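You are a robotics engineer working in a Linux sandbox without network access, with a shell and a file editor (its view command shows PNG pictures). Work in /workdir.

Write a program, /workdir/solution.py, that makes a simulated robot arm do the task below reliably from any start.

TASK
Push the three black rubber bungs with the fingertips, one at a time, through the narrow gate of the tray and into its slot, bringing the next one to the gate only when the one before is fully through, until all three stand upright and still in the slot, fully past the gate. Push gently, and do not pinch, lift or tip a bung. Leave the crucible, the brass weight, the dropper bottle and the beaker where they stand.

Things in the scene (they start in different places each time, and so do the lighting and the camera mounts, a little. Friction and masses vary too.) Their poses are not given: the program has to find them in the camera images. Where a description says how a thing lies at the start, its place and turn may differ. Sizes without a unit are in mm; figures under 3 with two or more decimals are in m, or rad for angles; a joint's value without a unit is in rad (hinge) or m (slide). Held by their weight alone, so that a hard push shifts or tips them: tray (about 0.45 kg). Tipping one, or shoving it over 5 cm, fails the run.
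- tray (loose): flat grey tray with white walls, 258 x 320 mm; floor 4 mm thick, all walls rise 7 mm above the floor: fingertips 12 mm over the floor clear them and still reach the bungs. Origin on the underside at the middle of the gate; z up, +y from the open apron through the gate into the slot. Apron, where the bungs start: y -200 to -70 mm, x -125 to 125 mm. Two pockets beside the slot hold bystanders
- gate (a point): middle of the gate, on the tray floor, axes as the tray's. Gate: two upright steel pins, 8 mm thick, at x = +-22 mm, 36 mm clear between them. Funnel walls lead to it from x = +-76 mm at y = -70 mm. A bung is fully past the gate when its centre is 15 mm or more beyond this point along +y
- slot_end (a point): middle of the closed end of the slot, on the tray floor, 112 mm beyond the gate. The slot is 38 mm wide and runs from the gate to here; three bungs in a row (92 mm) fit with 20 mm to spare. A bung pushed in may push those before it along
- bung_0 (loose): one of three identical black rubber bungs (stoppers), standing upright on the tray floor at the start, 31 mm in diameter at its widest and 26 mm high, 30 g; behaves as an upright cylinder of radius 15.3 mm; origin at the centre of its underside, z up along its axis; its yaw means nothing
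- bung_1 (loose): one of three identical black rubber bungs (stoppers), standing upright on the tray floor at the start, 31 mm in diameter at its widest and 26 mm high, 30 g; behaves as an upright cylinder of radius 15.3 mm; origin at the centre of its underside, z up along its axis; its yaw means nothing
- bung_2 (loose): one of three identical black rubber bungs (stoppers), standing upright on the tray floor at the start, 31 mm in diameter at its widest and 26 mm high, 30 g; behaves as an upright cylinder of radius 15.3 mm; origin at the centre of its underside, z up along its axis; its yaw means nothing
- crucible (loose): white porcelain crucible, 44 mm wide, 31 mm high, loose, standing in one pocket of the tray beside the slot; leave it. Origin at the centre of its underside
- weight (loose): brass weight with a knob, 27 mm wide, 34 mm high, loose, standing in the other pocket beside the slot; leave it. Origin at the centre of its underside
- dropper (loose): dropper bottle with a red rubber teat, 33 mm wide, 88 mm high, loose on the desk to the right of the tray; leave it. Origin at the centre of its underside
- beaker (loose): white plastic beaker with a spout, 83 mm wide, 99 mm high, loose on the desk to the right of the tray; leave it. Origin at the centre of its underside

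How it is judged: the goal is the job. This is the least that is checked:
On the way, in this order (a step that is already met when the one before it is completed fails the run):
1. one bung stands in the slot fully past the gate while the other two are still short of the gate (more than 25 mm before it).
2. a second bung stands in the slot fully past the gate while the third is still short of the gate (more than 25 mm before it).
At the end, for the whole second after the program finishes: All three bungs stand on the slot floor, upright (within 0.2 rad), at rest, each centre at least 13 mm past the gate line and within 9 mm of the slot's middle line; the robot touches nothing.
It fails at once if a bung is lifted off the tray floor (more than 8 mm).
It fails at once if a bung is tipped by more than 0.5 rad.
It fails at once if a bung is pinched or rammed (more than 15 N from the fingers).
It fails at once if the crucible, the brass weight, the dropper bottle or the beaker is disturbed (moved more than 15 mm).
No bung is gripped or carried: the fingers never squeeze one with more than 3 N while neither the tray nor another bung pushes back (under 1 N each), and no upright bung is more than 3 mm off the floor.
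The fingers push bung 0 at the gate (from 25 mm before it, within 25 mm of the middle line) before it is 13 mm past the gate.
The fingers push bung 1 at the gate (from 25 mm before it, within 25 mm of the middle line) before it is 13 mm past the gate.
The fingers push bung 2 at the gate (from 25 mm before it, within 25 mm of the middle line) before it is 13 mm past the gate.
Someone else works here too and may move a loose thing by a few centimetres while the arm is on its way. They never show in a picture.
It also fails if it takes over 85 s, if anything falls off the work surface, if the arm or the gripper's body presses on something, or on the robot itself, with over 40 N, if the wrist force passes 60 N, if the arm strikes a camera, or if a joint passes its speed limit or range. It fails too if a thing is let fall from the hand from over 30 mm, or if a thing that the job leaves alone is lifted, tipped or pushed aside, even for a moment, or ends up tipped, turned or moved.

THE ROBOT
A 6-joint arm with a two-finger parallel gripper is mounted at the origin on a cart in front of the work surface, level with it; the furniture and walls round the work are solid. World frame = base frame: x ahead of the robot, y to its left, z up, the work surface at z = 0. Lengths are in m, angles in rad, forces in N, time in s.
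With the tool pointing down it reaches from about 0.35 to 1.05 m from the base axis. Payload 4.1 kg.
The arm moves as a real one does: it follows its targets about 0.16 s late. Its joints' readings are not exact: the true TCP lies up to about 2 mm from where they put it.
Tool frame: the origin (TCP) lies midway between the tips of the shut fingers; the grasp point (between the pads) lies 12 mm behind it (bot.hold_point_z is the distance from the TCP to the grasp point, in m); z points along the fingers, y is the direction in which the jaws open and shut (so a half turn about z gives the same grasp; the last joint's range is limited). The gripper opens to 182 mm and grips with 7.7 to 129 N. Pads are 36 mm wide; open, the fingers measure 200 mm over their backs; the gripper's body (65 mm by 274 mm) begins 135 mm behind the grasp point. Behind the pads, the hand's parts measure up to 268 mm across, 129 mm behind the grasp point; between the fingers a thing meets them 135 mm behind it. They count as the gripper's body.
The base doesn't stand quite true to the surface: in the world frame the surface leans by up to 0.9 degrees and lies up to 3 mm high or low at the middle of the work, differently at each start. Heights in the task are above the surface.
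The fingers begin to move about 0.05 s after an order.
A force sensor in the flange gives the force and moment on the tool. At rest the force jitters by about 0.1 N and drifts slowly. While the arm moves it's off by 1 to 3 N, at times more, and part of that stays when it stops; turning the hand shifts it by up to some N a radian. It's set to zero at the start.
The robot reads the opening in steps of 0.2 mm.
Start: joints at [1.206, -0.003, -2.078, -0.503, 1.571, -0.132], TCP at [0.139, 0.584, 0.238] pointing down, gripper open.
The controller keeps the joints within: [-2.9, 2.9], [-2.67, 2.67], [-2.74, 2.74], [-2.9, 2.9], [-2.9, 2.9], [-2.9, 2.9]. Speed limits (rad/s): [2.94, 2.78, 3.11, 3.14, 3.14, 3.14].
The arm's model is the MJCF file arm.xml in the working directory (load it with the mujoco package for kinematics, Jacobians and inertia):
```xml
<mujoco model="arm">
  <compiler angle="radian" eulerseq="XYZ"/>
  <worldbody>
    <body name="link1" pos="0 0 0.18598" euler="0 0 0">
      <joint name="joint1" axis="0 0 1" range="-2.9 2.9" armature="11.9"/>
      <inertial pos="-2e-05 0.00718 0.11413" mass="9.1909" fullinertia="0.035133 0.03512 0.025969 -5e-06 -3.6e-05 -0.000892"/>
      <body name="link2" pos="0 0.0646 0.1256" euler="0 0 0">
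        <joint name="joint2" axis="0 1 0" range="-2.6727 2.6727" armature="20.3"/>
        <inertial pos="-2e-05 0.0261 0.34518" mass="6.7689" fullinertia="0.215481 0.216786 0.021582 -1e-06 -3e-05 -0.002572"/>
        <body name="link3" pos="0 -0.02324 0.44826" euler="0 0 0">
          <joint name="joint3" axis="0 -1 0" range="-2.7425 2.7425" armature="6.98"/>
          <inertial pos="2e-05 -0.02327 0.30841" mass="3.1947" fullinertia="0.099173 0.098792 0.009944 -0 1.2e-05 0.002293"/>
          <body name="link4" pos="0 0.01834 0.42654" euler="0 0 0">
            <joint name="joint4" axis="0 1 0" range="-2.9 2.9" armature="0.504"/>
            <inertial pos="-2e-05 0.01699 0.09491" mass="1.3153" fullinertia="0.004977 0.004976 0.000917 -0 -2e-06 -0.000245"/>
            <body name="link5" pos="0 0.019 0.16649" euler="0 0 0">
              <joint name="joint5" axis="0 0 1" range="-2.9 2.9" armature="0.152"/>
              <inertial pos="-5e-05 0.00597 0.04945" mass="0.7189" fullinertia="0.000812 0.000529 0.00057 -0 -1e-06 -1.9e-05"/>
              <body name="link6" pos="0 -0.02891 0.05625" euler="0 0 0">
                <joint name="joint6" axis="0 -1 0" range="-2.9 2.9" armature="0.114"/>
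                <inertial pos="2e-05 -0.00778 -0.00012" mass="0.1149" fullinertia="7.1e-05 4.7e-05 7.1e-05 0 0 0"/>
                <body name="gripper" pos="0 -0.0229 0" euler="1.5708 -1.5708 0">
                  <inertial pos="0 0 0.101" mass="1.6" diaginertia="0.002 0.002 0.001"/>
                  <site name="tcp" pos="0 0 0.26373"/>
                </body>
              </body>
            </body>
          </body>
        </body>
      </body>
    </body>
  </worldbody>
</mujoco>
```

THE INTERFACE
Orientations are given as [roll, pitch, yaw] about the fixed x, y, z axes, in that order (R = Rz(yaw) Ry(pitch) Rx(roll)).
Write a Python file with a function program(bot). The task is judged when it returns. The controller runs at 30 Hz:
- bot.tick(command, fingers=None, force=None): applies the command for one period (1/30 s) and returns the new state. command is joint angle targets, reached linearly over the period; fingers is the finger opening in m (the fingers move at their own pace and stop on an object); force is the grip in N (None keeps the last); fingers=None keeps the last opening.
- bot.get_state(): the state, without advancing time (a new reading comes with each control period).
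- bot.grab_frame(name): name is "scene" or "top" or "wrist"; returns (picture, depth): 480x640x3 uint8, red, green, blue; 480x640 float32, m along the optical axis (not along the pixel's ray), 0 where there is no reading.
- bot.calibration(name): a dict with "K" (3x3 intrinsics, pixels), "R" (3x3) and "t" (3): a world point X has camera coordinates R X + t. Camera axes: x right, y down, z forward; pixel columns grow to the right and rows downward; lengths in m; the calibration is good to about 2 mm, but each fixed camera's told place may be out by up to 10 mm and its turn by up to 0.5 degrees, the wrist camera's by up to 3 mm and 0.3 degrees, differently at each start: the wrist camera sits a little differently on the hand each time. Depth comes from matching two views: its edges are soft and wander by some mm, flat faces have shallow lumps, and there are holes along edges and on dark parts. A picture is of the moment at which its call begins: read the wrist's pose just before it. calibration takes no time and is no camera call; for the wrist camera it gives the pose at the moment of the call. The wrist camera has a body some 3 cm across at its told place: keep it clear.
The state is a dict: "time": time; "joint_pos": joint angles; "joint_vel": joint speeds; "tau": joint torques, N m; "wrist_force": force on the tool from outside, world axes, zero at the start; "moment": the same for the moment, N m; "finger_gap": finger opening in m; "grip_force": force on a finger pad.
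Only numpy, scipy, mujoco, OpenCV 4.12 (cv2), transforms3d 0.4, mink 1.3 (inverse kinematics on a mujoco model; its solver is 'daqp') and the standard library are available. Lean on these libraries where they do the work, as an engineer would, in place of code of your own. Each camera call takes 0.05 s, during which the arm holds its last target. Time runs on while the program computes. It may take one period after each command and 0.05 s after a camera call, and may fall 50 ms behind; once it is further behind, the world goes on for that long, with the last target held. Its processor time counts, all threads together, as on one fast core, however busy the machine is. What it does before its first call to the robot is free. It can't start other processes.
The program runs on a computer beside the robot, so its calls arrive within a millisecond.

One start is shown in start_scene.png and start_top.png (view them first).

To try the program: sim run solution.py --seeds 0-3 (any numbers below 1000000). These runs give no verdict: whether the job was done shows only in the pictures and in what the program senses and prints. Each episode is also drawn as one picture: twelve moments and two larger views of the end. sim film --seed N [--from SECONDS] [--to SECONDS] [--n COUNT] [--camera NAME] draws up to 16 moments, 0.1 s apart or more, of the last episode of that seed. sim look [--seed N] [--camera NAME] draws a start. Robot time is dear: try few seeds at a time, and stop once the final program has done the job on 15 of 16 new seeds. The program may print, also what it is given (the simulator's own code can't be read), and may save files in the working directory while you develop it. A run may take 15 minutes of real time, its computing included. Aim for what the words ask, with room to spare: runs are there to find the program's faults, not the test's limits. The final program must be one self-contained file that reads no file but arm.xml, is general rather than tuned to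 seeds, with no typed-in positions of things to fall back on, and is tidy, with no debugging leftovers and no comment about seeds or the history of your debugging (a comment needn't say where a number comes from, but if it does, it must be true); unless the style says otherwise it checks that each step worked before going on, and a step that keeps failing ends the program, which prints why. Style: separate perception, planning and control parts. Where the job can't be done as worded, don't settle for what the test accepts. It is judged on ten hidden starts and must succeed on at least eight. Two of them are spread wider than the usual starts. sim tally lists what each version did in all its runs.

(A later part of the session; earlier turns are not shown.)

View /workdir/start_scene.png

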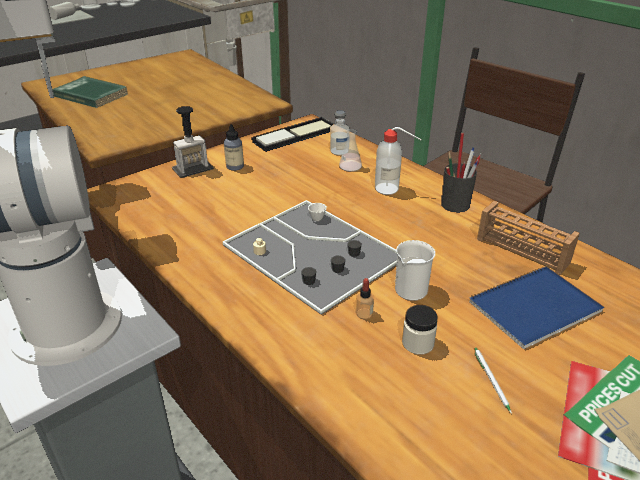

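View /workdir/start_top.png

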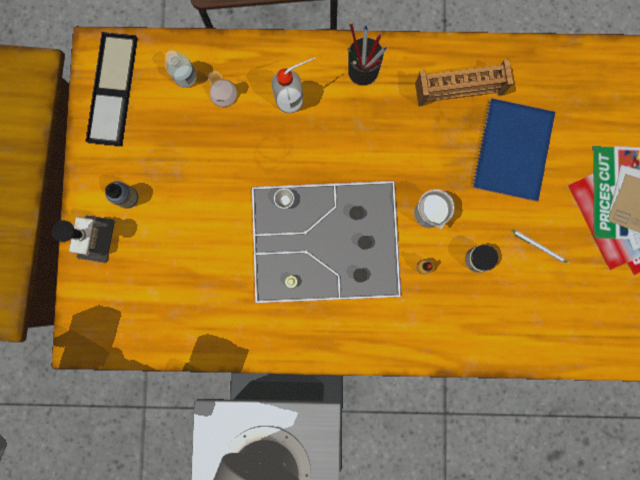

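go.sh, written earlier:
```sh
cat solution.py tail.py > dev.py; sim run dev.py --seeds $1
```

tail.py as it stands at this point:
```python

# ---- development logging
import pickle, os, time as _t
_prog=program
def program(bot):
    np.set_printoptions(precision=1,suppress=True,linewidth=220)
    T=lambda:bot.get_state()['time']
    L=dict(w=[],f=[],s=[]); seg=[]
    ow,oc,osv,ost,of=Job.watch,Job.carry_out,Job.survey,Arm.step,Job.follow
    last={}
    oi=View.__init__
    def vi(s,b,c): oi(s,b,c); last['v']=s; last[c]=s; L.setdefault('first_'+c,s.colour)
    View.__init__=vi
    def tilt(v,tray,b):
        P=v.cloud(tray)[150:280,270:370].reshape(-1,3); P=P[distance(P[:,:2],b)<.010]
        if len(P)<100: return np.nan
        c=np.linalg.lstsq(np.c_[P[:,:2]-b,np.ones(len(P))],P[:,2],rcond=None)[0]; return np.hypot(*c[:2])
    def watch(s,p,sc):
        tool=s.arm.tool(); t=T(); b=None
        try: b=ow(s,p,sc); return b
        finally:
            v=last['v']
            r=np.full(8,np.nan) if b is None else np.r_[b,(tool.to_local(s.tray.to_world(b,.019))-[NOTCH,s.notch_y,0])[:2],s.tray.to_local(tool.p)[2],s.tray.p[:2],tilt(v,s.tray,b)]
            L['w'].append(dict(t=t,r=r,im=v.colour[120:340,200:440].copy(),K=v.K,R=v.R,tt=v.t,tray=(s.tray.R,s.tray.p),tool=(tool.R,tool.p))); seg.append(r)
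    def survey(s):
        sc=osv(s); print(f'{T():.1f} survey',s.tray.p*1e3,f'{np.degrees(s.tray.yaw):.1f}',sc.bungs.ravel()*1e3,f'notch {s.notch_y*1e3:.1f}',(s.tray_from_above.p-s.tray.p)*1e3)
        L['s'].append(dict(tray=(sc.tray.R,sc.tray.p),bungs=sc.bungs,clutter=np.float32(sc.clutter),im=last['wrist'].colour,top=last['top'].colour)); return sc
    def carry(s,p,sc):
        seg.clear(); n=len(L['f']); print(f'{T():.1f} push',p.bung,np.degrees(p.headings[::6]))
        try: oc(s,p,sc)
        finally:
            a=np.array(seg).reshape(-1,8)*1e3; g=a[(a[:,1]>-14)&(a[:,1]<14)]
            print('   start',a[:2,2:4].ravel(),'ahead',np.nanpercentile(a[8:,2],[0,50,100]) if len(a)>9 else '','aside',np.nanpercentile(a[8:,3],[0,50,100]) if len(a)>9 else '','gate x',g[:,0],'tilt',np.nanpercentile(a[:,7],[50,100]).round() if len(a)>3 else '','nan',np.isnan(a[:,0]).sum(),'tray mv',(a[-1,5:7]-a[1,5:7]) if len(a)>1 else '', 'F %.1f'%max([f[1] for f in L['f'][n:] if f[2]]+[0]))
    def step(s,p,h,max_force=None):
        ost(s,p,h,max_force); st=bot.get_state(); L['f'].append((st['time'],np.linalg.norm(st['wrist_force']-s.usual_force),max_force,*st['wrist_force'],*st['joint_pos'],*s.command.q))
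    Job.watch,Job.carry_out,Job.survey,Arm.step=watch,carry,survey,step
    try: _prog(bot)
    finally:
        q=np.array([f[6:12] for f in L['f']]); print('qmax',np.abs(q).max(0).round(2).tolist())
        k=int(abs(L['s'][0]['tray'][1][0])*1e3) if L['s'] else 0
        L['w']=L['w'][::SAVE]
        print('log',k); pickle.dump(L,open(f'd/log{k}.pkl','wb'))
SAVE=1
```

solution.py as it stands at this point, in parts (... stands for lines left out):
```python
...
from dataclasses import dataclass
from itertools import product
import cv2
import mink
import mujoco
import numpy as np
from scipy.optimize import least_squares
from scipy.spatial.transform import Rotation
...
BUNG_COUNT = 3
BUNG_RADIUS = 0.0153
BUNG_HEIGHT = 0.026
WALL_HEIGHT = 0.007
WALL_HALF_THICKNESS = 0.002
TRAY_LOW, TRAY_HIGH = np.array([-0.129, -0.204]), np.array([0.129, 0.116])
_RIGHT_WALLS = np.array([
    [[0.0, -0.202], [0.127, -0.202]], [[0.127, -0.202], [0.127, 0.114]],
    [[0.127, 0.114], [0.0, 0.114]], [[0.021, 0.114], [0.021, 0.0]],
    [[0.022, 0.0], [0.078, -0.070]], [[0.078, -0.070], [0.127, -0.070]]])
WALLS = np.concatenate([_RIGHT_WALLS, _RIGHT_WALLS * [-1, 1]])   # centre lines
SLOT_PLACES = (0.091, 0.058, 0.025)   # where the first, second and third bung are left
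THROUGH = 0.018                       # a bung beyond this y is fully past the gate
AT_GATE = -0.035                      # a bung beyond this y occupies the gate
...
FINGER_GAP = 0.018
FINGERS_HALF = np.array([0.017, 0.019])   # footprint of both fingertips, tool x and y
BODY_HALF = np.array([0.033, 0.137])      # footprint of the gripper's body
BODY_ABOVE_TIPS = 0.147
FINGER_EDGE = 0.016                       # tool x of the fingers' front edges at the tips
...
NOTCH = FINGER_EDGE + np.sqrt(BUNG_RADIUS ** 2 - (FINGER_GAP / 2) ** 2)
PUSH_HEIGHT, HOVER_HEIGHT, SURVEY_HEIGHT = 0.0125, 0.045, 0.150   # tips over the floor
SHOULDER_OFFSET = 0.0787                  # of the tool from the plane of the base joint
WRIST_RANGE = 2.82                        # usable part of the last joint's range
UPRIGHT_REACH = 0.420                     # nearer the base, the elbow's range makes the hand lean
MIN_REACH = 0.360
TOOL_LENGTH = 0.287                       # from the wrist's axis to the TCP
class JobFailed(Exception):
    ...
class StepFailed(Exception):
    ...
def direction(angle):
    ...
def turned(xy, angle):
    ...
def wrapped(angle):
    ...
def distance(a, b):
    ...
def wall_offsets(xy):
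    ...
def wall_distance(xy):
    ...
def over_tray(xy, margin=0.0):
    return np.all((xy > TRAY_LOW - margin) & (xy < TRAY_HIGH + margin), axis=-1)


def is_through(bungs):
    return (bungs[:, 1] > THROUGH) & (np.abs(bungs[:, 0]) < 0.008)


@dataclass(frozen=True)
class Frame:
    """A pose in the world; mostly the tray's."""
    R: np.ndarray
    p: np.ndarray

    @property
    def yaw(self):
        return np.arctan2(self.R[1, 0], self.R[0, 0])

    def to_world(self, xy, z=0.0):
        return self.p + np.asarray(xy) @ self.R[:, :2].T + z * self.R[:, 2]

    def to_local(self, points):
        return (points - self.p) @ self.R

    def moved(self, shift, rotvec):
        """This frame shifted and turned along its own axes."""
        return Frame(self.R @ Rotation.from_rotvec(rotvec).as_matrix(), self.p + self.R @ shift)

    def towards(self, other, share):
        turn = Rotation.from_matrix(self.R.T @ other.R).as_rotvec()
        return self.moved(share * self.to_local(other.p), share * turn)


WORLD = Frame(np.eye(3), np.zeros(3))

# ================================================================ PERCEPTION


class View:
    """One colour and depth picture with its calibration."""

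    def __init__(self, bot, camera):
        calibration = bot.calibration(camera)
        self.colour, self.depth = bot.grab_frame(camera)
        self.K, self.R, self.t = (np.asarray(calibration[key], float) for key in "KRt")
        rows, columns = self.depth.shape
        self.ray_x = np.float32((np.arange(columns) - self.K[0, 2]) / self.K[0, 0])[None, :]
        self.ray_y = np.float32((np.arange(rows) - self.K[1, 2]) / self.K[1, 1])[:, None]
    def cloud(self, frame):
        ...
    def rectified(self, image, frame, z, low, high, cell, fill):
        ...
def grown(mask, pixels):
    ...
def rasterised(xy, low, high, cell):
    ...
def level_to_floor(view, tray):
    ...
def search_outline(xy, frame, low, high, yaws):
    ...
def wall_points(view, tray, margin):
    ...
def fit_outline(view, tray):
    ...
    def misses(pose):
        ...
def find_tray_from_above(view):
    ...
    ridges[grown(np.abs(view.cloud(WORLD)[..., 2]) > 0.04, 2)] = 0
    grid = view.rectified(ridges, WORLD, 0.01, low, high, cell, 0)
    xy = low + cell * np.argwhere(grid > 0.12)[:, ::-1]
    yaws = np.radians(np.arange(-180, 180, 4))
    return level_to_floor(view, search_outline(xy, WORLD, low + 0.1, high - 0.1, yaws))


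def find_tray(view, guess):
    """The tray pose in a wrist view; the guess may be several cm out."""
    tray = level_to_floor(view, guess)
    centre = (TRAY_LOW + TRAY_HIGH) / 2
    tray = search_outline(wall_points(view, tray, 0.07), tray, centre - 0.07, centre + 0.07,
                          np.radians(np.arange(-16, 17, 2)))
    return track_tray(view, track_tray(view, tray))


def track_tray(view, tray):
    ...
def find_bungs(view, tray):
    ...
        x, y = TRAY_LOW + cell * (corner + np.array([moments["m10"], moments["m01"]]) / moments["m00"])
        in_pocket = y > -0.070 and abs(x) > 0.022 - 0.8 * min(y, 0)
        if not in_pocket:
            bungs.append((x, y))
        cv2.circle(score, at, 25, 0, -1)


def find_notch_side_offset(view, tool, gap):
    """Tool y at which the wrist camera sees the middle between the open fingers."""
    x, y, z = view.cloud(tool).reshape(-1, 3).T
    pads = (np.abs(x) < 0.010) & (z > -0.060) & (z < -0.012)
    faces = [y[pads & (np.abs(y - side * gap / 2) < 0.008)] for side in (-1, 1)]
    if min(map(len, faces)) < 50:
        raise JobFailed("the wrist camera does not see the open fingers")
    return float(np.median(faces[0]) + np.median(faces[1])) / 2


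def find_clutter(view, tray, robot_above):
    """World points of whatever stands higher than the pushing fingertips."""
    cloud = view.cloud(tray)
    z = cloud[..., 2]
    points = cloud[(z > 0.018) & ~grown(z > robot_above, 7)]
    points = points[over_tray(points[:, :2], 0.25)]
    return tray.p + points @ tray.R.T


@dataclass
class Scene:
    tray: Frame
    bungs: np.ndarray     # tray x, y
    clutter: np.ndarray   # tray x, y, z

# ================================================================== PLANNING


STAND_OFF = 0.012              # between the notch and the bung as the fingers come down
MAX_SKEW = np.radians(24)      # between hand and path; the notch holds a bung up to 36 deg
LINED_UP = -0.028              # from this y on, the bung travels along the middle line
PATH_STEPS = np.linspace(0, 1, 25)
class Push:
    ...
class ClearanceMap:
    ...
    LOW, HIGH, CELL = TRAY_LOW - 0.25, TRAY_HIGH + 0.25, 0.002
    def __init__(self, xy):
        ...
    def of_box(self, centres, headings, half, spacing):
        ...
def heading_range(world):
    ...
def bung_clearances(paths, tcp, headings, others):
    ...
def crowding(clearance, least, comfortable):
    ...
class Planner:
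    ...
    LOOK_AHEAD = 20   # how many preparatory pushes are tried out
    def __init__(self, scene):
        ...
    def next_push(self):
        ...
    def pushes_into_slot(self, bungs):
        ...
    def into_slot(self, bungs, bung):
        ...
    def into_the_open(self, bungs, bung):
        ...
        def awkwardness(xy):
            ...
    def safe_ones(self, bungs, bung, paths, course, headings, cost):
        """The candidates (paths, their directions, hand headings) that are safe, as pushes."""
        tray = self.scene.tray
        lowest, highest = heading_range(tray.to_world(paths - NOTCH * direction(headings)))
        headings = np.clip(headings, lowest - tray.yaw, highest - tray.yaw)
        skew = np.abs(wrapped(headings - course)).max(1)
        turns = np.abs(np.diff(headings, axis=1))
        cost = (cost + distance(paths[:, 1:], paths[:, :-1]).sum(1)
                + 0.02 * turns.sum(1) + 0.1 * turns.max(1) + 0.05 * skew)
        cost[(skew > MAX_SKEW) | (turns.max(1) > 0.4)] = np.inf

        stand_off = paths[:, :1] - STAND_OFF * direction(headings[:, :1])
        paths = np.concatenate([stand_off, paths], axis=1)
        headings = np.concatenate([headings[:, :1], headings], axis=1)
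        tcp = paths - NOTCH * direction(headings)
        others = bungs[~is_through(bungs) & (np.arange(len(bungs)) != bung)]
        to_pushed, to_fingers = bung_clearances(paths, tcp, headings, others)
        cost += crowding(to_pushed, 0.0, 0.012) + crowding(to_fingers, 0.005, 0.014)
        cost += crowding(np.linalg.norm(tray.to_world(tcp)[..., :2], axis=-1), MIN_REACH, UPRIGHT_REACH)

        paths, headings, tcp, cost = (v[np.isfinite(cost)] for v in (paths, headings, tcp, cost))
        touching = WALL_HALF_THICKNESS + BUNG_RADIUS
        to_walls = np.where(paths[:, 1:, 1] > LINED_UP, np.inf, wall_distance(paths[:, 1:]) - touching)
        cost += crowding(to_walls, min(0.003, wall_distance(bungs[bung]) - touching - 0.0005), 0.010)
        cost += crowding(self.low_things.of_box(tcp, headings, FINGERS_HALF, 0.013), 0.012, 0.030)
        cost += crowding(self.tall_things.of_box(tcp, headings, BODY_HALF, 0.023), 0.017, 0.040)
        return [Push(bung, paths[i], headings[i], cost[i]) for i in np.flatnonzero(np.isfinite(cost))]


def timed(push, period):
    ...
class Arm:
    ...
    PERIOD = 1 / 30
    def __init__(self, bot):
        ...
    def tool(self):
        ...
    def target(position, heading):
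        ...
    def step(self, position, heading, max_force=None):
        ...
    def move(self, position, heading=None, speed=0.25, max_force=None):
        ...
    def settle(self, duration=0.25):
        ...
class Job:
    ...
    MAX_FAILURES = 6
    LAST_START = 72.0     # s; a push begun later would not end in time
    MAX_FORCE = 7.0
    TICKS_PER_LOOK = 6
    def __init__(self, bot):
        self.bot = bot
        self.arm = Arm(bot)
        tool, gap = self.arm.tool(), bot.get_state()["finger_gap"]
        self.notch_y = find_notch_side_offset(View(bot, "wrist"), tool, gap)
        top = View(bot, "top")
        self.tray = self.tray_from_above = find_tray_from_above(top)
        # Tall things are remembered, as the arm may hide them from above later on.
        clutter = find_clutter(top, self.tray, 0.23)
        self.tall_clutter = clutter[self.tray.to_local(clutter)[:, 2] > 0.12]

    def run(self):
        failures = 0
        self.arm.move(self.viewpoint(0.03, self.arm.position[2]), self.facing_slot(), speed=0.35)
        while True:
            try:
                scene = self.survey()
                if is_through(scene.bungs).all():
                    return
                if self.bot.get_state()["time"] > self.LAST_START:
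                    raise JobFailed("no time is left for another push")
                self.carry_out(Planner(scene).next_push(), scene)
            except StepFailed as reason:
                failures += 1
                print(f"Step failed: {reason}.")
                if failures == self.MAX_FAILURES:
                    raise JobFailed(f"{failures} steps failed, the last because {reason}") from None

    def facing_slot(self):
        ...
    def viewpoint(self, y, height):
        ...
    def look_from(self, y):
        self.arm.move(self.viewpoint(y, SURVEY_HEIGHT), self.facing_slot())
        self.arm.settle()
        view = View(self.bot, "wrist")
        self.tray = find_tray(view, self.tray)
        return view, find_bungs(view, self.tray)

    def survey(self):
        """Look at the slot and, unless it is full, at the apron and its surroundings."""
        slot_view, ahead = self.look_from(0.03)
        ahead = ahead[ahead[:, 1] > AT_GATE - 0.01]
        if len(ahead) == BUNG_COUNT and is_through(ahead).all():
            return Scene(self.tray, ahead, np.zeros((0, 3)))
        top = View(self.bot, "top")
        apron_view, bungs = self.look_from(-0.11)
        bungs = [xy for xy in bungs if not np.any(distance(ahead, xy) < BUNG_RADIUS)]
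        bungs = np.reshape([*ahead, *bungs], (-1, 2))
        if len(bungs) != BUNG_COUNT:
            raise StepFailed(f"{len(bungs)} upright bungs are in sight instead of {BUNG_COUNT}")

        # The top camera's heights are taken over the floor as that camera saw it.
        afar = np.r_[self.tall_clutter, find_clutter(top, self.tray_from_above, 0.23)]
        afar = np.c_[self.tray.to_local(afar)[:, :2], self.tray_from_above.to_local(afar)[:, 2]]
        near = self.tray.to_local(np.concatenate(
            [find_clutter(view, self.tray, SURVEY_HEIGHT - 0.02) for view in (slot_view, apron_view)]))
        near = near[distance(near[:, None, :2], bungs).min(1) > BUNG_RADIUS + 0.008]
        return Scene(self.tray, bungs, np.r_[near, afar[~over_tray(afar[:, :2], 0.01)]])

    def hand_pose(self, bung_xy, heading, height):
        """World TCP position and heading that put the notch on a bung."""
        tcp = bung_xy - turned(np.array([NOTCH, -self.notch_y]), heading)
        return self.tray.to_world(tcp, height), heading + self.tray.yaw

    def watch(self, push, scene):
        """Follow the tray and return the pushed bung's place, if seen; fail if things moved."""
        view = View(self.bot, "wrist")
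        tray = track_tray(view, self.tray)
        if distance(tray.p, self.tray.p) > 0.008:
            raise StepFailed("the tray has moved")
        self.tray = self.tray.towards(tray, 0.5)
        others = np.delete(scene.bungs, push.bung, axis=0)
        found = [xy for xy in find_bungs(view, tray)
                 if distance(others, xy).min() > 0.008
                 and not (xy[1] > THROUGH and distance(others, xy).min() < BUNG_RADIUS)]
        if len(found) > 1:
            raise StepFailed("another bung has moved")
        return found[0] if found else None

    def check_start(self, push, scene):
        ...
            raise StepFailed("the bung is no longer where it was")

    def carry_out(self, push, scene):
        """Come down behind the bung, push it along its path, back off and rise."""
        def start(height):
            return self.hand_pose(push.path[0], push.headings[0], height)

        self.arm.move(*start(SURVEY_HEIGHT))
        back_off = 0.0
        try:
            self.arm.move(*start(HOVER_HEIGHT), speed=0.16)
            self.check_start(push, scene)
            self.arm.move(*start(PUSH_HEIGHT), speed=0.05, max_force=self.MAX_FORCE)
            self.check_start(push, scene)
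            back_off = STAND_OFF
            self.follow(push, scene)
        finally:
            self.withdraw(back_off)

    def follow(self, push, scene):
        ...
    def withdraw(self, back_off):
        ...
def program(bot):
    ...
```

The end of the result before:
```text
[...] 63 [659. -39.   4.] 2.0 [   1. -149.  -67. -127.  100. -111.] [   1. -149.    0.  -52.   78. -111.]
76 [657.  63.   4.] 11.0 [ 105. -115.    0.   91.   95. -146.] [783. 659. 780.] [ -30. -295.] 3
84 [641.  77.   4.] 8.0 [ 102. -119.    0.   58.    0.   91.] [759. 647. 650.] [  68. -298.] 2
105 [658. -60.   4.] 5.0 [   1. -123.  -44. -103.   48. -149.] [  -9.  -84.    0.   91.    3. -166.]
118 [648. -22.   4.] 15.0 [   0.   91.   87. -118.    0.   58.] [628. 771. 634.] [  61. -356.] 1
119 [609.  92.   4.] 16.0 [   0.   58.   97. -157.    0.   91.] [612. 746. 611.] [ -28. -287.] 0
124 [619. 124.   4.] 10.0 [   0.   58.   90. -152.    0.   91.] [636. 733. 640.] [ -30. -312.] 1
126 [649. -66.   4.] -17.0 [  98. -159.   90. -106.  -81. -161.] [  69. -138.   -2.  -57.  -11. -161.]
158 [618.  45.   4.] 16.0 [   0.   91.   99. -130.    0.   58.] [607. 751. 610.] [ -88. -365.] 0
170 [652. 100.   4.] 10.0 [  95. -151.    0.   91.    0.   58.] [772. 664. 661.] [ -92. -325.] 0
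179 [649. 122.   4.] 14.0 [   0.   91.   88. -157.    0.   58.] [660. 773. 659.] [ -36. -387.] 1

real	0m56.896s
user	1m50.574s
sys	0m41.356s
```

```bash
cd /workdir; python3 - <<'E'
import pickle,numpy as np,cv2
I=[]
for k in (642,633,630,601,585,569):
    L=pickle.load(open(f'd/log{k}.pkl','rb'));s=L['s'][0];R,p=s['tray'];c=s['clutter'];W=p+c@R.T
    m=(W[:,0]>.76)&(W[:,0]<.92)&(W[:,1]>-.11)&(W[:,1]<.03)
    im=np.full((600,500,3),255,np.uint8)
    for x,z in zip(W[m,0],c[m,2]): cv2.circle(im,(int((x-.76)*3000),int(599-z*3000)),1,(0,0,0))
    for z,col in((.1445,(0,0,255)),(.1595,(255,0,0))): cv2.line(im,(0,int(599-z*3000)),(500,int(599-z*3000)),col)
    for x in(.80,.85): cv2.line(im,(int((x-.76)*3000),0),(int((x-.76)*3000),600),(0,200,0))
    t=m&(c[:,2]>.1445); print(k,W[t].min(0),W[t].max(0)); I.append(im)
cv2.imwrite('m.png',np.vstack([np.hstack(I[:3]),np.hstack(I[3:])]))
E
```

View /workdir/m.png

```text
642 [ 0.80982756 -0.04791408  0.14904779] [ 0.83544757 -0.02295834  0.17071227]
633 [ 0.79836107 -0.04753889  0.14548269] [ 0.82495263 -0.01705631  0.16789081]
630 [ 0.81520028 -0.05101008  0.15088062] [ 0.84119127 -0.0182769   0.17387416]
601 [ 0.80524373 -0.05175796  0.15181794] [ 0.83454162 -0.02128685  0.17650196]
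585 [ 0.80814377 -0.05375125  0.15223011] [ 0.83415649 -0.02324289  0.17638155]
569 [ 0.80703053 -0.04872915  0.14687426] [ 0.83655758 -0.01437272  0.17121801]
```

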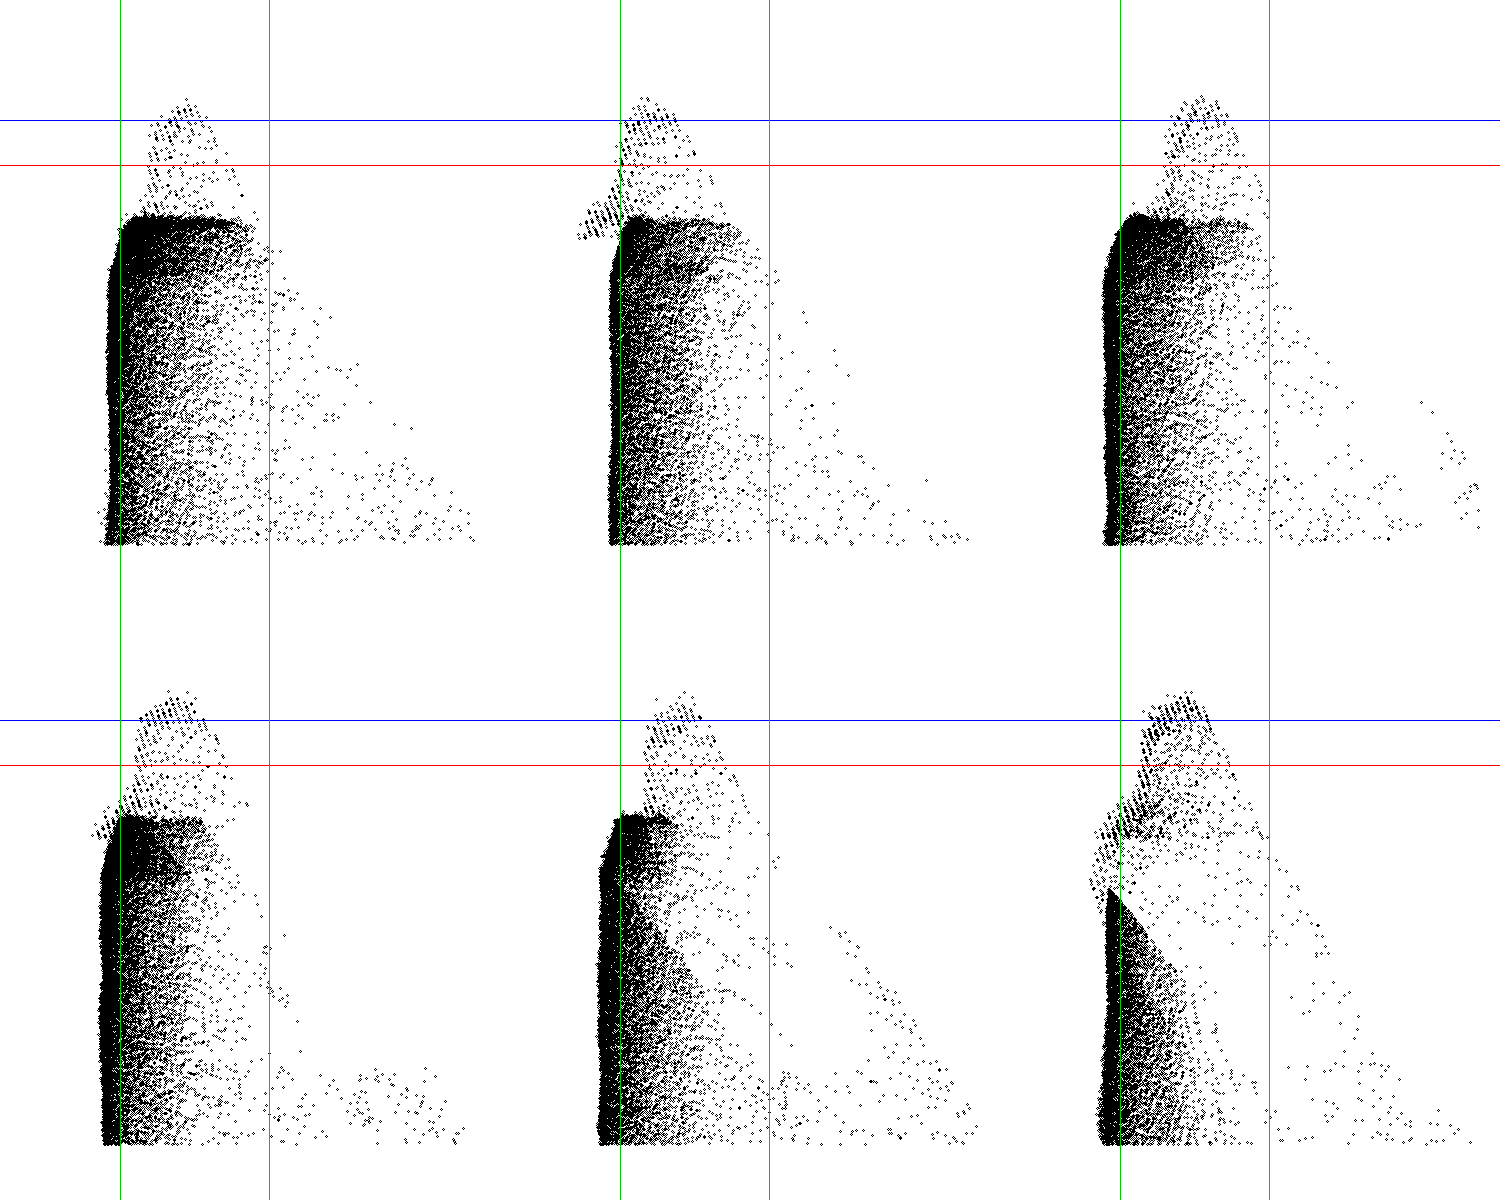

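```bash
cd /workdir; python3 - <<'E'
s=open('solution.py').read()
def rep(a,b,n=1):
    global s
    assert s.count(a)==n,(a,s.count(a))
    s=s.replace(a,b)
a=s.index("def find_clutter(");b=s.index("@dataclass\nclass Scene")
s=s[:a]+'''def find_clutter(view, tray, robot):
    """World points of whatever stands near the tray, higher than the pushing fingertips."""
    cloud = view.cloud(tray)
    points = cloud[(cloud[..., 2] > 0.018) & ~grown(robot, 7)]
    points = points[over_tray(points[:, :2], 0.25)]
    return tray.p + points @ tray.R.T


def clutter_from_above(view, tray):
    """Clutter outside the tray in a top view; anything above 0.23 m is the arm."""
    points = find_clutter(view, tray, view.cloud(tray)[..., 2] > 0.23)
    return points[~over_tray(tray.to_local(points)[:, :2], 0.01)]


def clutter_from_wrist(view, tray):
    """Clutter in a wrist view, with the bungs but without the hand."""
    x, y, z = np.moveaxis(view.cloud(view.tool), -1, 0)
    hand = (z < -0.12) | ((np.abs(x) < 0.025) & (np.abs(y) < 0.04) & (z < 0.004))
    return find_clutter(view, tray, hand)


'''+s[b:]
rep('''    """One colour and depth picture with its calibration."""

    def __init__(self, bot, camera):
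''','''    """One colour and depth picture, with its calibration and the tool's pose at the time."""

    def __init__(self, bot, camera, tool):
        self.tool = tool
''')
rep("def find_notch_side_offset(view, tool, gap)","def find_notch_side_offset(view, gap)")
rep("view.cloud(tool).reshape","view.cloud(view.tool).reshape")
rep('''    clutter: np.ndarray   # tray x, y, z
''','''    clutter: np.ndarray   # tray x, y, z

    def add_clutter(self, world_points):
        """Take in the points that do not belong to a bung."""
        points = self.tray.to_local(world_points)
        to_bungs = distance(points[:, None, :2], self.bungs).min(1)
        self.clutter = np.r_[self.clutter, points[to_bungs > BUNG_RADIUS + 0.008]]
''')
rep('''        cost += crowding(self.low_things.of_box(tcp, headings, FINGERS_HALF, 0.013), 0.012, 0.030)
        cost += crowding(self.tall_things.of_box(tcp, headings, BODY_HALF, 0.023), 0.017, 0.040)
        return [Push(bung, paths[i], headings[i], cost[i]) for i in np.flatnonzero(np.isfinite(cost))]
''','''        cost += self.clutter_cost(paths, headings)
        return [Push(bung, paths[i], headings[i], cost[i]) for i in np.flatnonzero(np.isfinite(cost))]

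    def clutter_cost(self, paths, headings):
        tcp = paths - NOTCH * direction(headings)
        return (crowding(self.low_things.of_box(tcp, headings, FINGERS_HALF, 0.013), 0.012, 0.030)
                + crowding(self.tall_things.of_box(tcp, headings, BODY_HALF, 0.017), 0.012, 0.040))

    def is_clear(self, push):
        return np.isfinite(self.clutter_cost(push.path[None], push.headings[None])[0])
''')
rep("paths, headings, tcp, cost = (v[np.isfinite(cost)] for v in (paths, headings, tcp, cost))","paths, headings, cost = (v[np.isfinite(cost)] for v in (paths, headings, cost))")
a=s.index("        tool, gap = self.arm.tool()");b=s.index("    def run(self)")
s=s[:a]+'''        self.notch_y = find_notch_side_offset(self.view("wrist"), bot.get_state()["finger_gap"])
        top = self.view("top")
        self.tray = self.tray_from_above = find_tray_from_above(top)
        self.top_error = None
        # Tall things are remembered, as the arm may hide them from above later on.
        clutter = clutter_from_above(top, self.tray)
        self.tall_clutter = clutter[self.tray.to_local(clutter)[:, 2] > 0.12]

    def view(self, camera):
        return View(self.bot, camera, self.arm.tool())

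'''+s[b:]
rep("self.carry_out(Planner(scene).next_push(), scene)","self.carry_out(self.approach(scene), scene)")
a=s.index("    def survey(self)");b=s.index("    def hand_pose(")
s=s[:a]+'''    def survey(self):
        """Look at the slot and, unless it is full, at the apron and its surroundings."""
        slot_view, ahead = self.look_from(0.03)
        ahead = ahead[ahead[:, 1] > AT_GATE - 0.01]
        if len(ahead) == BUNG_COUNT and is_through(ahead).all():
            return Scene(self.tray, ahead, np.zeros((0, 3)))
        top_view = self.view("top")
        apron_view, bungs = self.look_from(-0.11)
        bungs = [xy for xy in bungs if not np.any(distance(ahead, xy) < BUNG_RADIUS)]
        bungs = np.reshape([*ahead, *bungs], (-1, 2))
        if len(bungs) != BUNG_COUNT:
            raise StepFailed(f"{len(bungs)} upright bungs are in sight instead of {BUNG_COUNT}")

        if self.top_error is None:
            self.top_error = top_camera_error(self.tray_from_above, self.tray)
        tray_in_top_view = Frame(self.tray.R, self.tray.p + self.top_error)
        scene = Scene(self.tray, bungs, np.zeros((0, 3)))
        scene.add_clutter(np.r_[self.tall_clutter, clutter_from_above(top_view, tray_in_top_view)]
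                          - self.top_error)
        for view in (slot_view, apron_view):
            scene.add_clutter(clutter_from_wrist(view, self.tray))
        return scene

    def approach(self, scene):
        """Plan a push and go above its start, from where thin things in its way can be seen."""
        planner = Planner(scene)
        for _ in range(3):
            push = planner.next_push()
            self.arm.move(*self.hand_pose(push.path[0], push.headings[0], SURVEY_HEIGHT))
            self.arm.settle(0.15)
            scene.add_clutter(clutter_from_wrist(self.view("wrist"), self.tray))
            planner = Planner(scene)
            if planner.is_clear(push):
                return push
        raise StepFailed("each push that was planned proved to be obstructed")

'''+s[b:]
rep('''def find_tray(view, guess)''','''def top_camera_error(tray_from_above, tray):
    """How far off the top camera sees things; a large sideways step means the tray was moved."""
    centre = (TRAY_LOW + TRAY_HIGH) / 2
    error = tray_from_above.to_world(centre) - tray.to_world(centre)
    return error if np.linalg.norm(error[:2]) < 0.016 else error * [0, 0, 1]


def find_tray(view, guess)''')
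rep('view = View(self.bot, "wrist")','view = self.view("wrist")',2)
rep("""        self.arm.move(*start(SURVEY_HEIGHT))
""","")
rep("""        def start(height):
            return self.hand_pose(push.path[0], push.headings[0], height)

        back_off = 0.0
        try:
            self.arm.move(*start(HOVER_HEIGHT), speed=0.16)
            self.check_start(push, scene)
            self.arm.move(*start(PUSH_HEIGHT), speed""","""        start = push.path[0], push.headings[0]
        back_off = 0.0
        try:
            self.arm.move(*self.hand_pose(*start, HOVER_HEIGHT), speed=0.16)
            self.check_start(push, scene)
            self.arm.move(*self.hand_pose(*start, PUSH_HEIGHT), speed""")
open('solution.py','w').write(s)
s=open('tail.py').read()
rep("def vi(s,b,c): oi(s,b,c)","def vi(s,b,c,t): oi(s,b,c,t)")
rep("        try: oc(s,p,sc)","        L.setdefault('a',[]).append(dict(im=last['wrist'].colour,de=last['wrist'].depth,clutter=np.float32(sc.clutter),path=p.path,h=p.headings))\n        try: oc(s,p,sc)")
open('tail.py','w').write(s)
E
sh go.sh 11; sh go.sh 5
cat > av.py <<'E'
import pickle,sys,numpy as np,cv2,solution as S
rows=[]
for k in sys.argv[1:]:
  L=pickle.load(open(f'd/log{k}.pkl','rb'))
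  for a in L['a'][2:3]:
    im=np.full((480,640,3),255,np.uint8);px=lambda p:np.int32(np.c_[p[...,0].ravel()*900+300,200-p[...,1].ravel()*900])
    c=a['clutter']
    for m,col in((c[:,2]>0,(170,170,170)),(c[:,2]>.1445,(0,0,255))):
        for q in px(c[m][::2]):cv2.circle(im,tuple(q.tolist()),1,col)
    for w in S.WALLS:cv2.polylines(im,[px(w)],0,(0,0,0))
    cv2.polylines(im,[px(a['path'])],0,(255,0,0))
    for p,h in list(zip(a['path'],a['h']))[::4]:
        cv2.polylines(im,[px(p-S.NOTCH*S.direction(h)+S.turned(S.BODY_HALF*np.array([[1,1],[1,-1],[-1,-1],[-1,1]]),h))],1,(0,160,0))
    rows.append(np.hstack([a['im'][...,::-1],cv2.applyColorMap(np.uint8(np.clip(a['de']*600,0,255)),2),im]))
cv2.imwrite('m.png',np.vstack(rows))
E
python3 av.py 633 642
```

View /workdir/m.png

```text
seed 11: ran (50.66 s, 3.39 s of it while the program computed)
  peaks (forces smoothed over 0.04 s; joint_speed as a share of its limit): {'wrist_N': 2.82, 'joint_speed': 0.47}
  printed:
    5.0 survey [633.3  -3.2  -0.8] -11.7 [ -54.4 -142.7   75.8 -141.    14.9  -86.9] notch 0.8 [-12.2   4.2  -1. ]
    6.1 push 2 [101.5 108.1 108.6 103.8  92.7  90. ]
       start [11.8 -0.2 11.8  0.3] ahead [-2.  -1.7 -1.4] aside [0.  0.3 0.6] gate x [-1.4  1.6  0.8  0.3  0.4] tilt [18. 84.] nan 0 tray mv [0.5 0.6] F 1.5
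    19.1 survey [633.3  -3.2  -0.8] -11.7 [   0.2   89.6  -54.3 -142.6   76.  -141.1] notch 0.8 [-12.1   4.2  -1. ]
    20.4 push 1 [60.  60.6 63.7 74.  88.8 90. ]
       start [11.9 -0.5 12.  -0.1] ahead [-2.  -1.7 -1.5] aside [0.  0.2 0.5] gate x [0.5 0.1 0.5 0.1 0.2] tilt [11. 24.] nan 0 tray mv [2.1 0.1] F 1.9
    34.1 survey [633.4  -3.2  -0.8] -11.7 [  -0.2   89.8   -0.1   56.4   76.  -141.1] notch 0.8 [-12.2   4.2  -1. ]
    36.8 push 2 [139.5 133.7 120.   99.   88.9  90. ]
       start [11.9  0.9 12.2  1.4] ahead [-2.2 -1.6 -1.3] aside [0.1 0.3 0.5] gate x [0.7 0.4 0.1 0.1 0.5 0.4 0.5] tilt [11. 31.] nan 0 tray mv [-0.5 -0.9] F 1.9
    49.2 survey [634.3  -3.4  -0.1] -11.7 [-0.1 22.8 -0.1 89.8 -0.3 56.2] notch 0.8 [-13.1   4.5  -1.7]
    Done: all three bungs stand in the slot.
    qmax [1.21, 0.61, 2.4, 1.21, 1.57, 2.6]
    log 633
seed 11 drawn, picture: /workdir/pics/film_11_11.png
1 run
seed 5: ran (68.73 s, 6.48 s of it while the program computed)
  peaks (forces smoothed over 0.04 s; joint_speed as a share of its limit): {'wrist_N': 6.46, 'joint_speed': 0.71}
  printed:
    4.9 survey [642.8  49.3   5.6] -5.4 [ -16.7  -94.1   71.2 -127.2  -69.9 -133.8] notch 0.4 [-0.7 -2.4 -0.5]
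    6.1 push 0 [88.7 77.2 67.3 70.5 86.7 90. ]
       start [12.9  0.4 12.5 -0. ] ahead [2.8 3.5 4. ] aside [-0.2  0.1  0.3] gate x [-0.  -0.3  0.1  0.3  0.1  0.3] tilt [ 92. 110.] nan 0 tray mv [0.9 1. ] F 5.5
    19.7 survey [642.8  49.2   5.5] -5.4 [   0.    92.8  -69.9 -133.7   71.4 -126.8] notch 0.4 [-0.7 -2.3 -0.5]
    21.3 push 1 [50.1 51.1 55.5 69.3 88.4 90. ]
       start [12.7 -0.6 10.7  0.7] ahead [3.  3.3 3.6] aside [0.  0.2 0.7] gate x [ 0.1 -0.1  0.3  0.4  0.2  0.1] tilt [23. 33.] nan 0 tray mv [-0.6  0.4] F 1.6
    35.5 survey [642.8  49.4   5.5] -5.4 [   0.4   93.1    0.    60.9   71.4 -127.7] notch 0.4 [-0.7 -2.5 -0.5]
    41.9 push 2 [-168. -168. -168. -168. -168.]
       start [13.4  0.8 12.4 -0.5] ahead [3.5 3.6 3.6] aside [0.1 0.3 0.3] gate x [] tilt [48. 68.] nan 0 tray mv [-0.3  0.1] F 2.0
    54.0 survey [642.9  49.3   5.6] -5.4 [   0.1   60.7    0.4   93.2    2.  -142.7] notch 0.4 [-0.9 -2.4 -0.5]
    55.7 push 2 [90.2 91.1 91.4 91.1 90.2 90. ]
       start [12.9 -1.1 12.1  0.3] ahead [3.  3.3 3.7] aside [0.  0.2 0.5] gate x [1.  1.  0.3 0.2 0.2 0.3 0.3] tilt [ 54. 104.] nan 0 tray mv [ 0.4 -0.1] F 3.1
    67.3 survey [643.3  49.    6. ] -5.4 [-0.  27.1  0.6 61.  -0.  93. ] notch 0.4 [-1.2 -2.1 -0.9]
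    Done: all three bungs stand in the slot.
    qmax [1.21, 0.63, 2.41, 1.2, 1.57, 2.81]
    log 642
seed 5 drawn, picture: /workdir/pics/film_12_5.png
1 run
```

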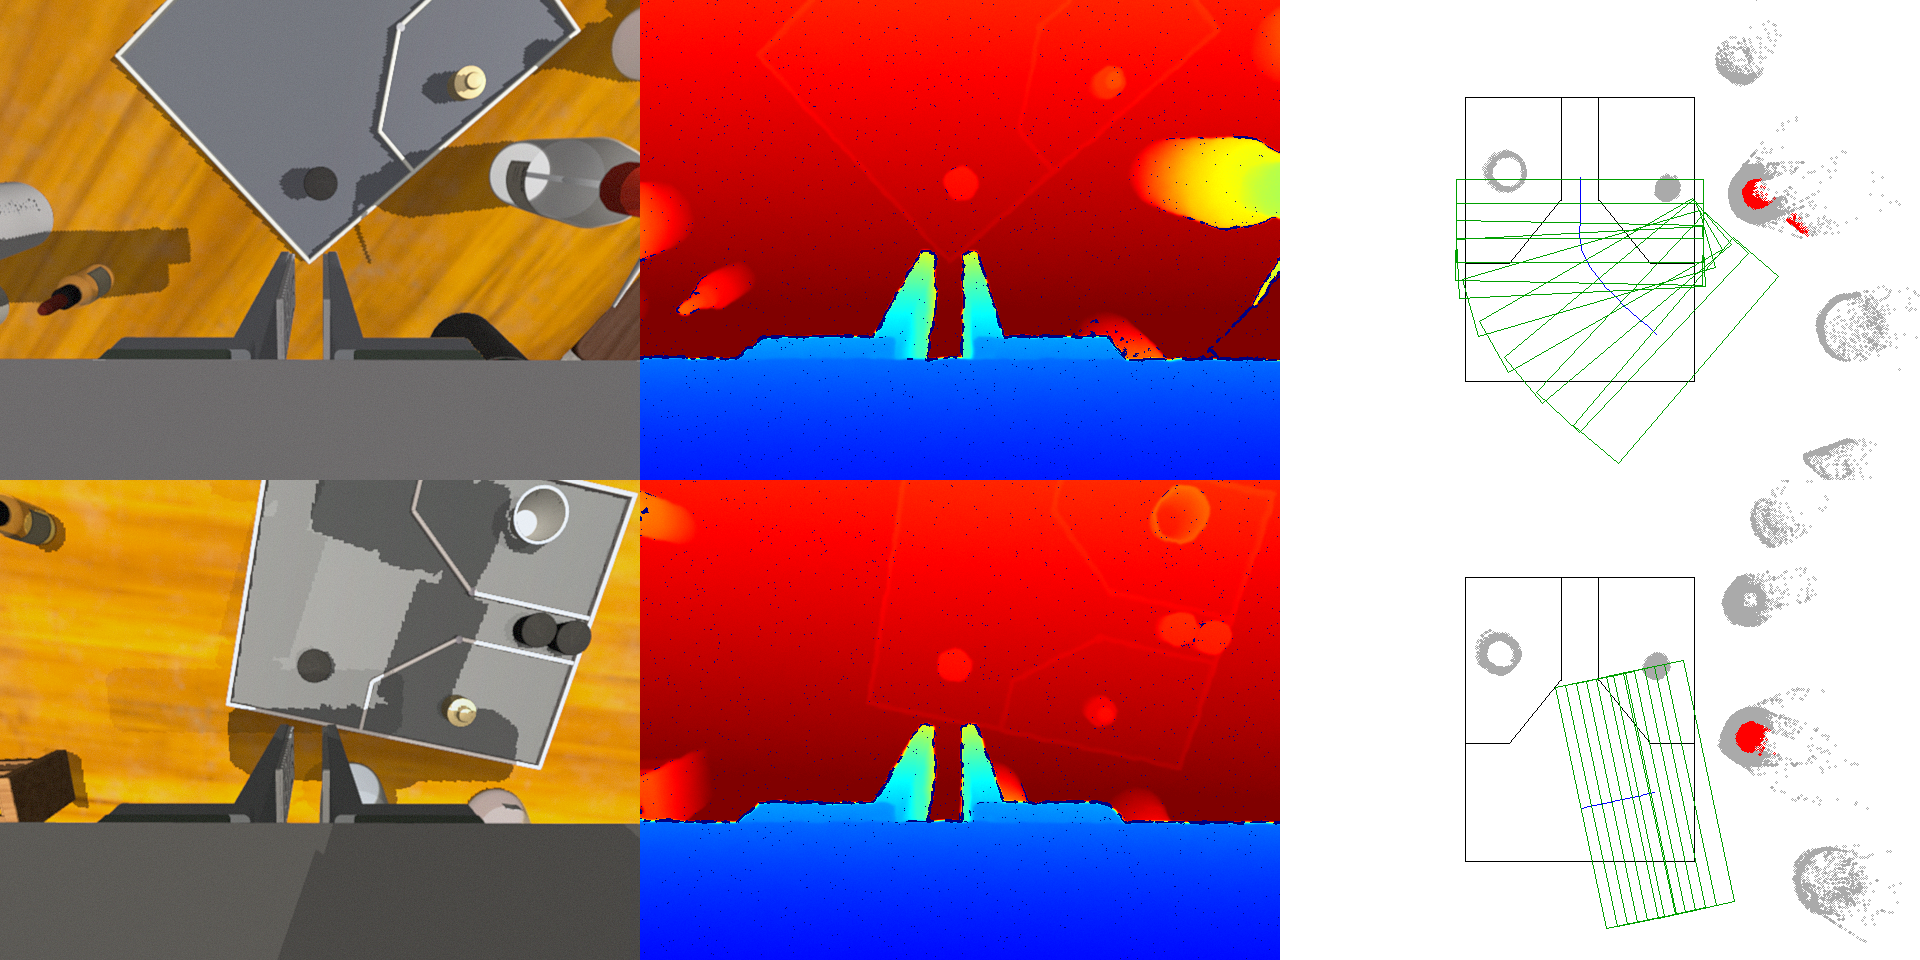

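```bash
cd /workdir; python3 - <<'E'
import pickle,numpy as np,cv2
np.set_printoptions(precision=1,suppress=True,linewidth=200)
L=pickle.load(open('d/log642.pkl','rb'))
f=np.array([[x if x is not None else 0 for x in r] for r in L['f']])
i=np.argmax(f[:,1]*(f[:,2]>0))
for r in f[i-14:i+14]: print(round(r[0],2),r[3:6])
I=[]
for w in L['w']:
    if w['t']<16.5: print(round(w['t'],2),w['r']*1e3); I.append(cv2.resize(np.uint8(255*(w['im'][60:160,50:170,::-1]/255)**.6),None,fx=3,fy=3,interpolation=cv2.INTER_CUBIC))
I=(I[1::2]+[I[0]*0]*15)[:15]
cv2.imwrite('m.png',np.vstack([np.hstack(I[i:i+5]) for i in (0,5,10)]))
E
```

View /workdir/m.png

```text
9.48 [-0.4 -1.5  1.4]
9.52 [-0.2 -2.2  1.1]
9.55 [-0.  -2.   1.7]
9.58 [-0.9 -2.3  2.5]
9.62 [ 0.1 -2.8  3.3]
9.7 [ 0.4 -2.2  3.9]
9.73 [ 0.6 -2.5  3.9]
9.77 [ 0.1 -4.4  4.8]
9.8 [-0.3 -3.9  4.1]
9.83 [-1.2 -3.6  5.2]
9.87 [-0.7 -3.2  4.7]
9.95 [-1.1 -3.2  4.2]
9.98 [-0.1 -3.1  4.8]
10.02 [-0.7 -3.8  5.4]
10.05 [-1.3 -4.1  6.2]
10.08 [-1.3 -4.3  4.8]
10.12 [-0.3 -3.2  4.8]
10.2 [-0.3 -2.8  4.5]
10.23 [ 0.4 -3.6  4.5]
10.27 [-0.5 -4.3  4.1]
10.3 [-0.4 -3.9  4. ]
10.33 [-0.4 -4.1  5.8]
10.37 [-0.3 -4.2  5.2]
10.45 [-0.8  1.2 -0.8]
10.48 [0.7 0.3 0.5]
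10.52 [-0.8  0.4 -0.2]
10.55 [-0.1  0.  -0.1]
10.58 [ 0.7 -0.6  0.2]
7.17 [-16.5 -93.4  12.9   0.4  45.8 642.9  49.1   2.1]
8.29 [-17.  -93.5  12.5  -0.   12.4 643.   49.1  14.5]
8.62 [-17.2 -93.3  11.8  -0.3  12.6 643.1  49.    5.6]
8.87 [-17.  -93.3   7.   -0.1  12.5 643.1  49.    6.1]
9.12 [-17.  -92.6   3.4  -0.2  12.4 643.1  49.   16.2]
9.37 [-16.1 -88.5   3.2   0.2  12.4 643.1  49.    4.5]
9.62 [-15.8 -82.4   2.9   0.2  11.2 643.3  49.   10.2]
9.87 [-15.  -75.6   2.7  -0.   10.  643.5  49.1  20.3]
10.12 [-12.9 -67.6   2.9  -0.    9.4 643.8  49.   13.2]
10.37 [-11.  -57.1   2.8   0.2   9.3 643.9  48.9  15.4]
10.62 [ -5.  -44.4   3.6   0.   11.9 643.9  48.9  94.4]
10.87 [ -2.  -37.3   3.5   0.1  12.1 643.9  48.8  90.5]
11.12 [ -0.6 -32.2   3.6   0.3  12.2 643.8  48.9  85.3]
11.37 [ -0.2 -28.8   3.2   0.3  12.2 643.7  49.2  84.6]
11.62 [  0.1 -24.8   3.4   0.3  12.4 643.6  49.4  89.4]
11.87 [  0.1 -20.6   3.4   0.1  12.5 643.5  49.5  93.6]
12.12 [  0.2 -16.2   3.6   0.2  12.5 643.3  49.5 107.8]
12.37 [ -0.  -11.4   4.    0.1  12.5 643.4  49.1 110.5]
12.62 [ -0.3  -8.2   3.6  -0.2  12.5 643.4  49.1  94.1]
12.87 [  0.1  -4.3   3.6   0.2  12.5 643.4  49.1  98.7]
13.12 [  0.3  -0.2   3.7   0.3  12.5 643.4  49.2 107.1]
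13.37 [  0.1   3.5   3.4   0.1  12.5 643.4  49.2  98.2]
13.62 [  0.3  12.8   3.7   0.3  12.5 643.4  49.3  97. ]
13.87 [ -0.2  26.2   3.7  -0.1  12.4 643.5  49.3  97.3]
14.12 [ -0.   39.    3.7   0.1  12.4 643.5  49.4  93.9]
14.37 [ -0.2  51.7   3.5  -0.   12.4 643.6  49.5  97.2]
14.62 [ -0.3  64.7   3.4  -0.1  12.4 643.7  49.6  95.1]
14.87 [  0.1  77.4   3.5   0.1  12.4 643.8  49.8  93.3]
15.12 [  0.2  83.6   3.3   0.3  12.4 643.8  49.9  96.6]
15.37 [ -0.1  88.6   3.4  -0.   12.5 643.8  50.   89.7]
```

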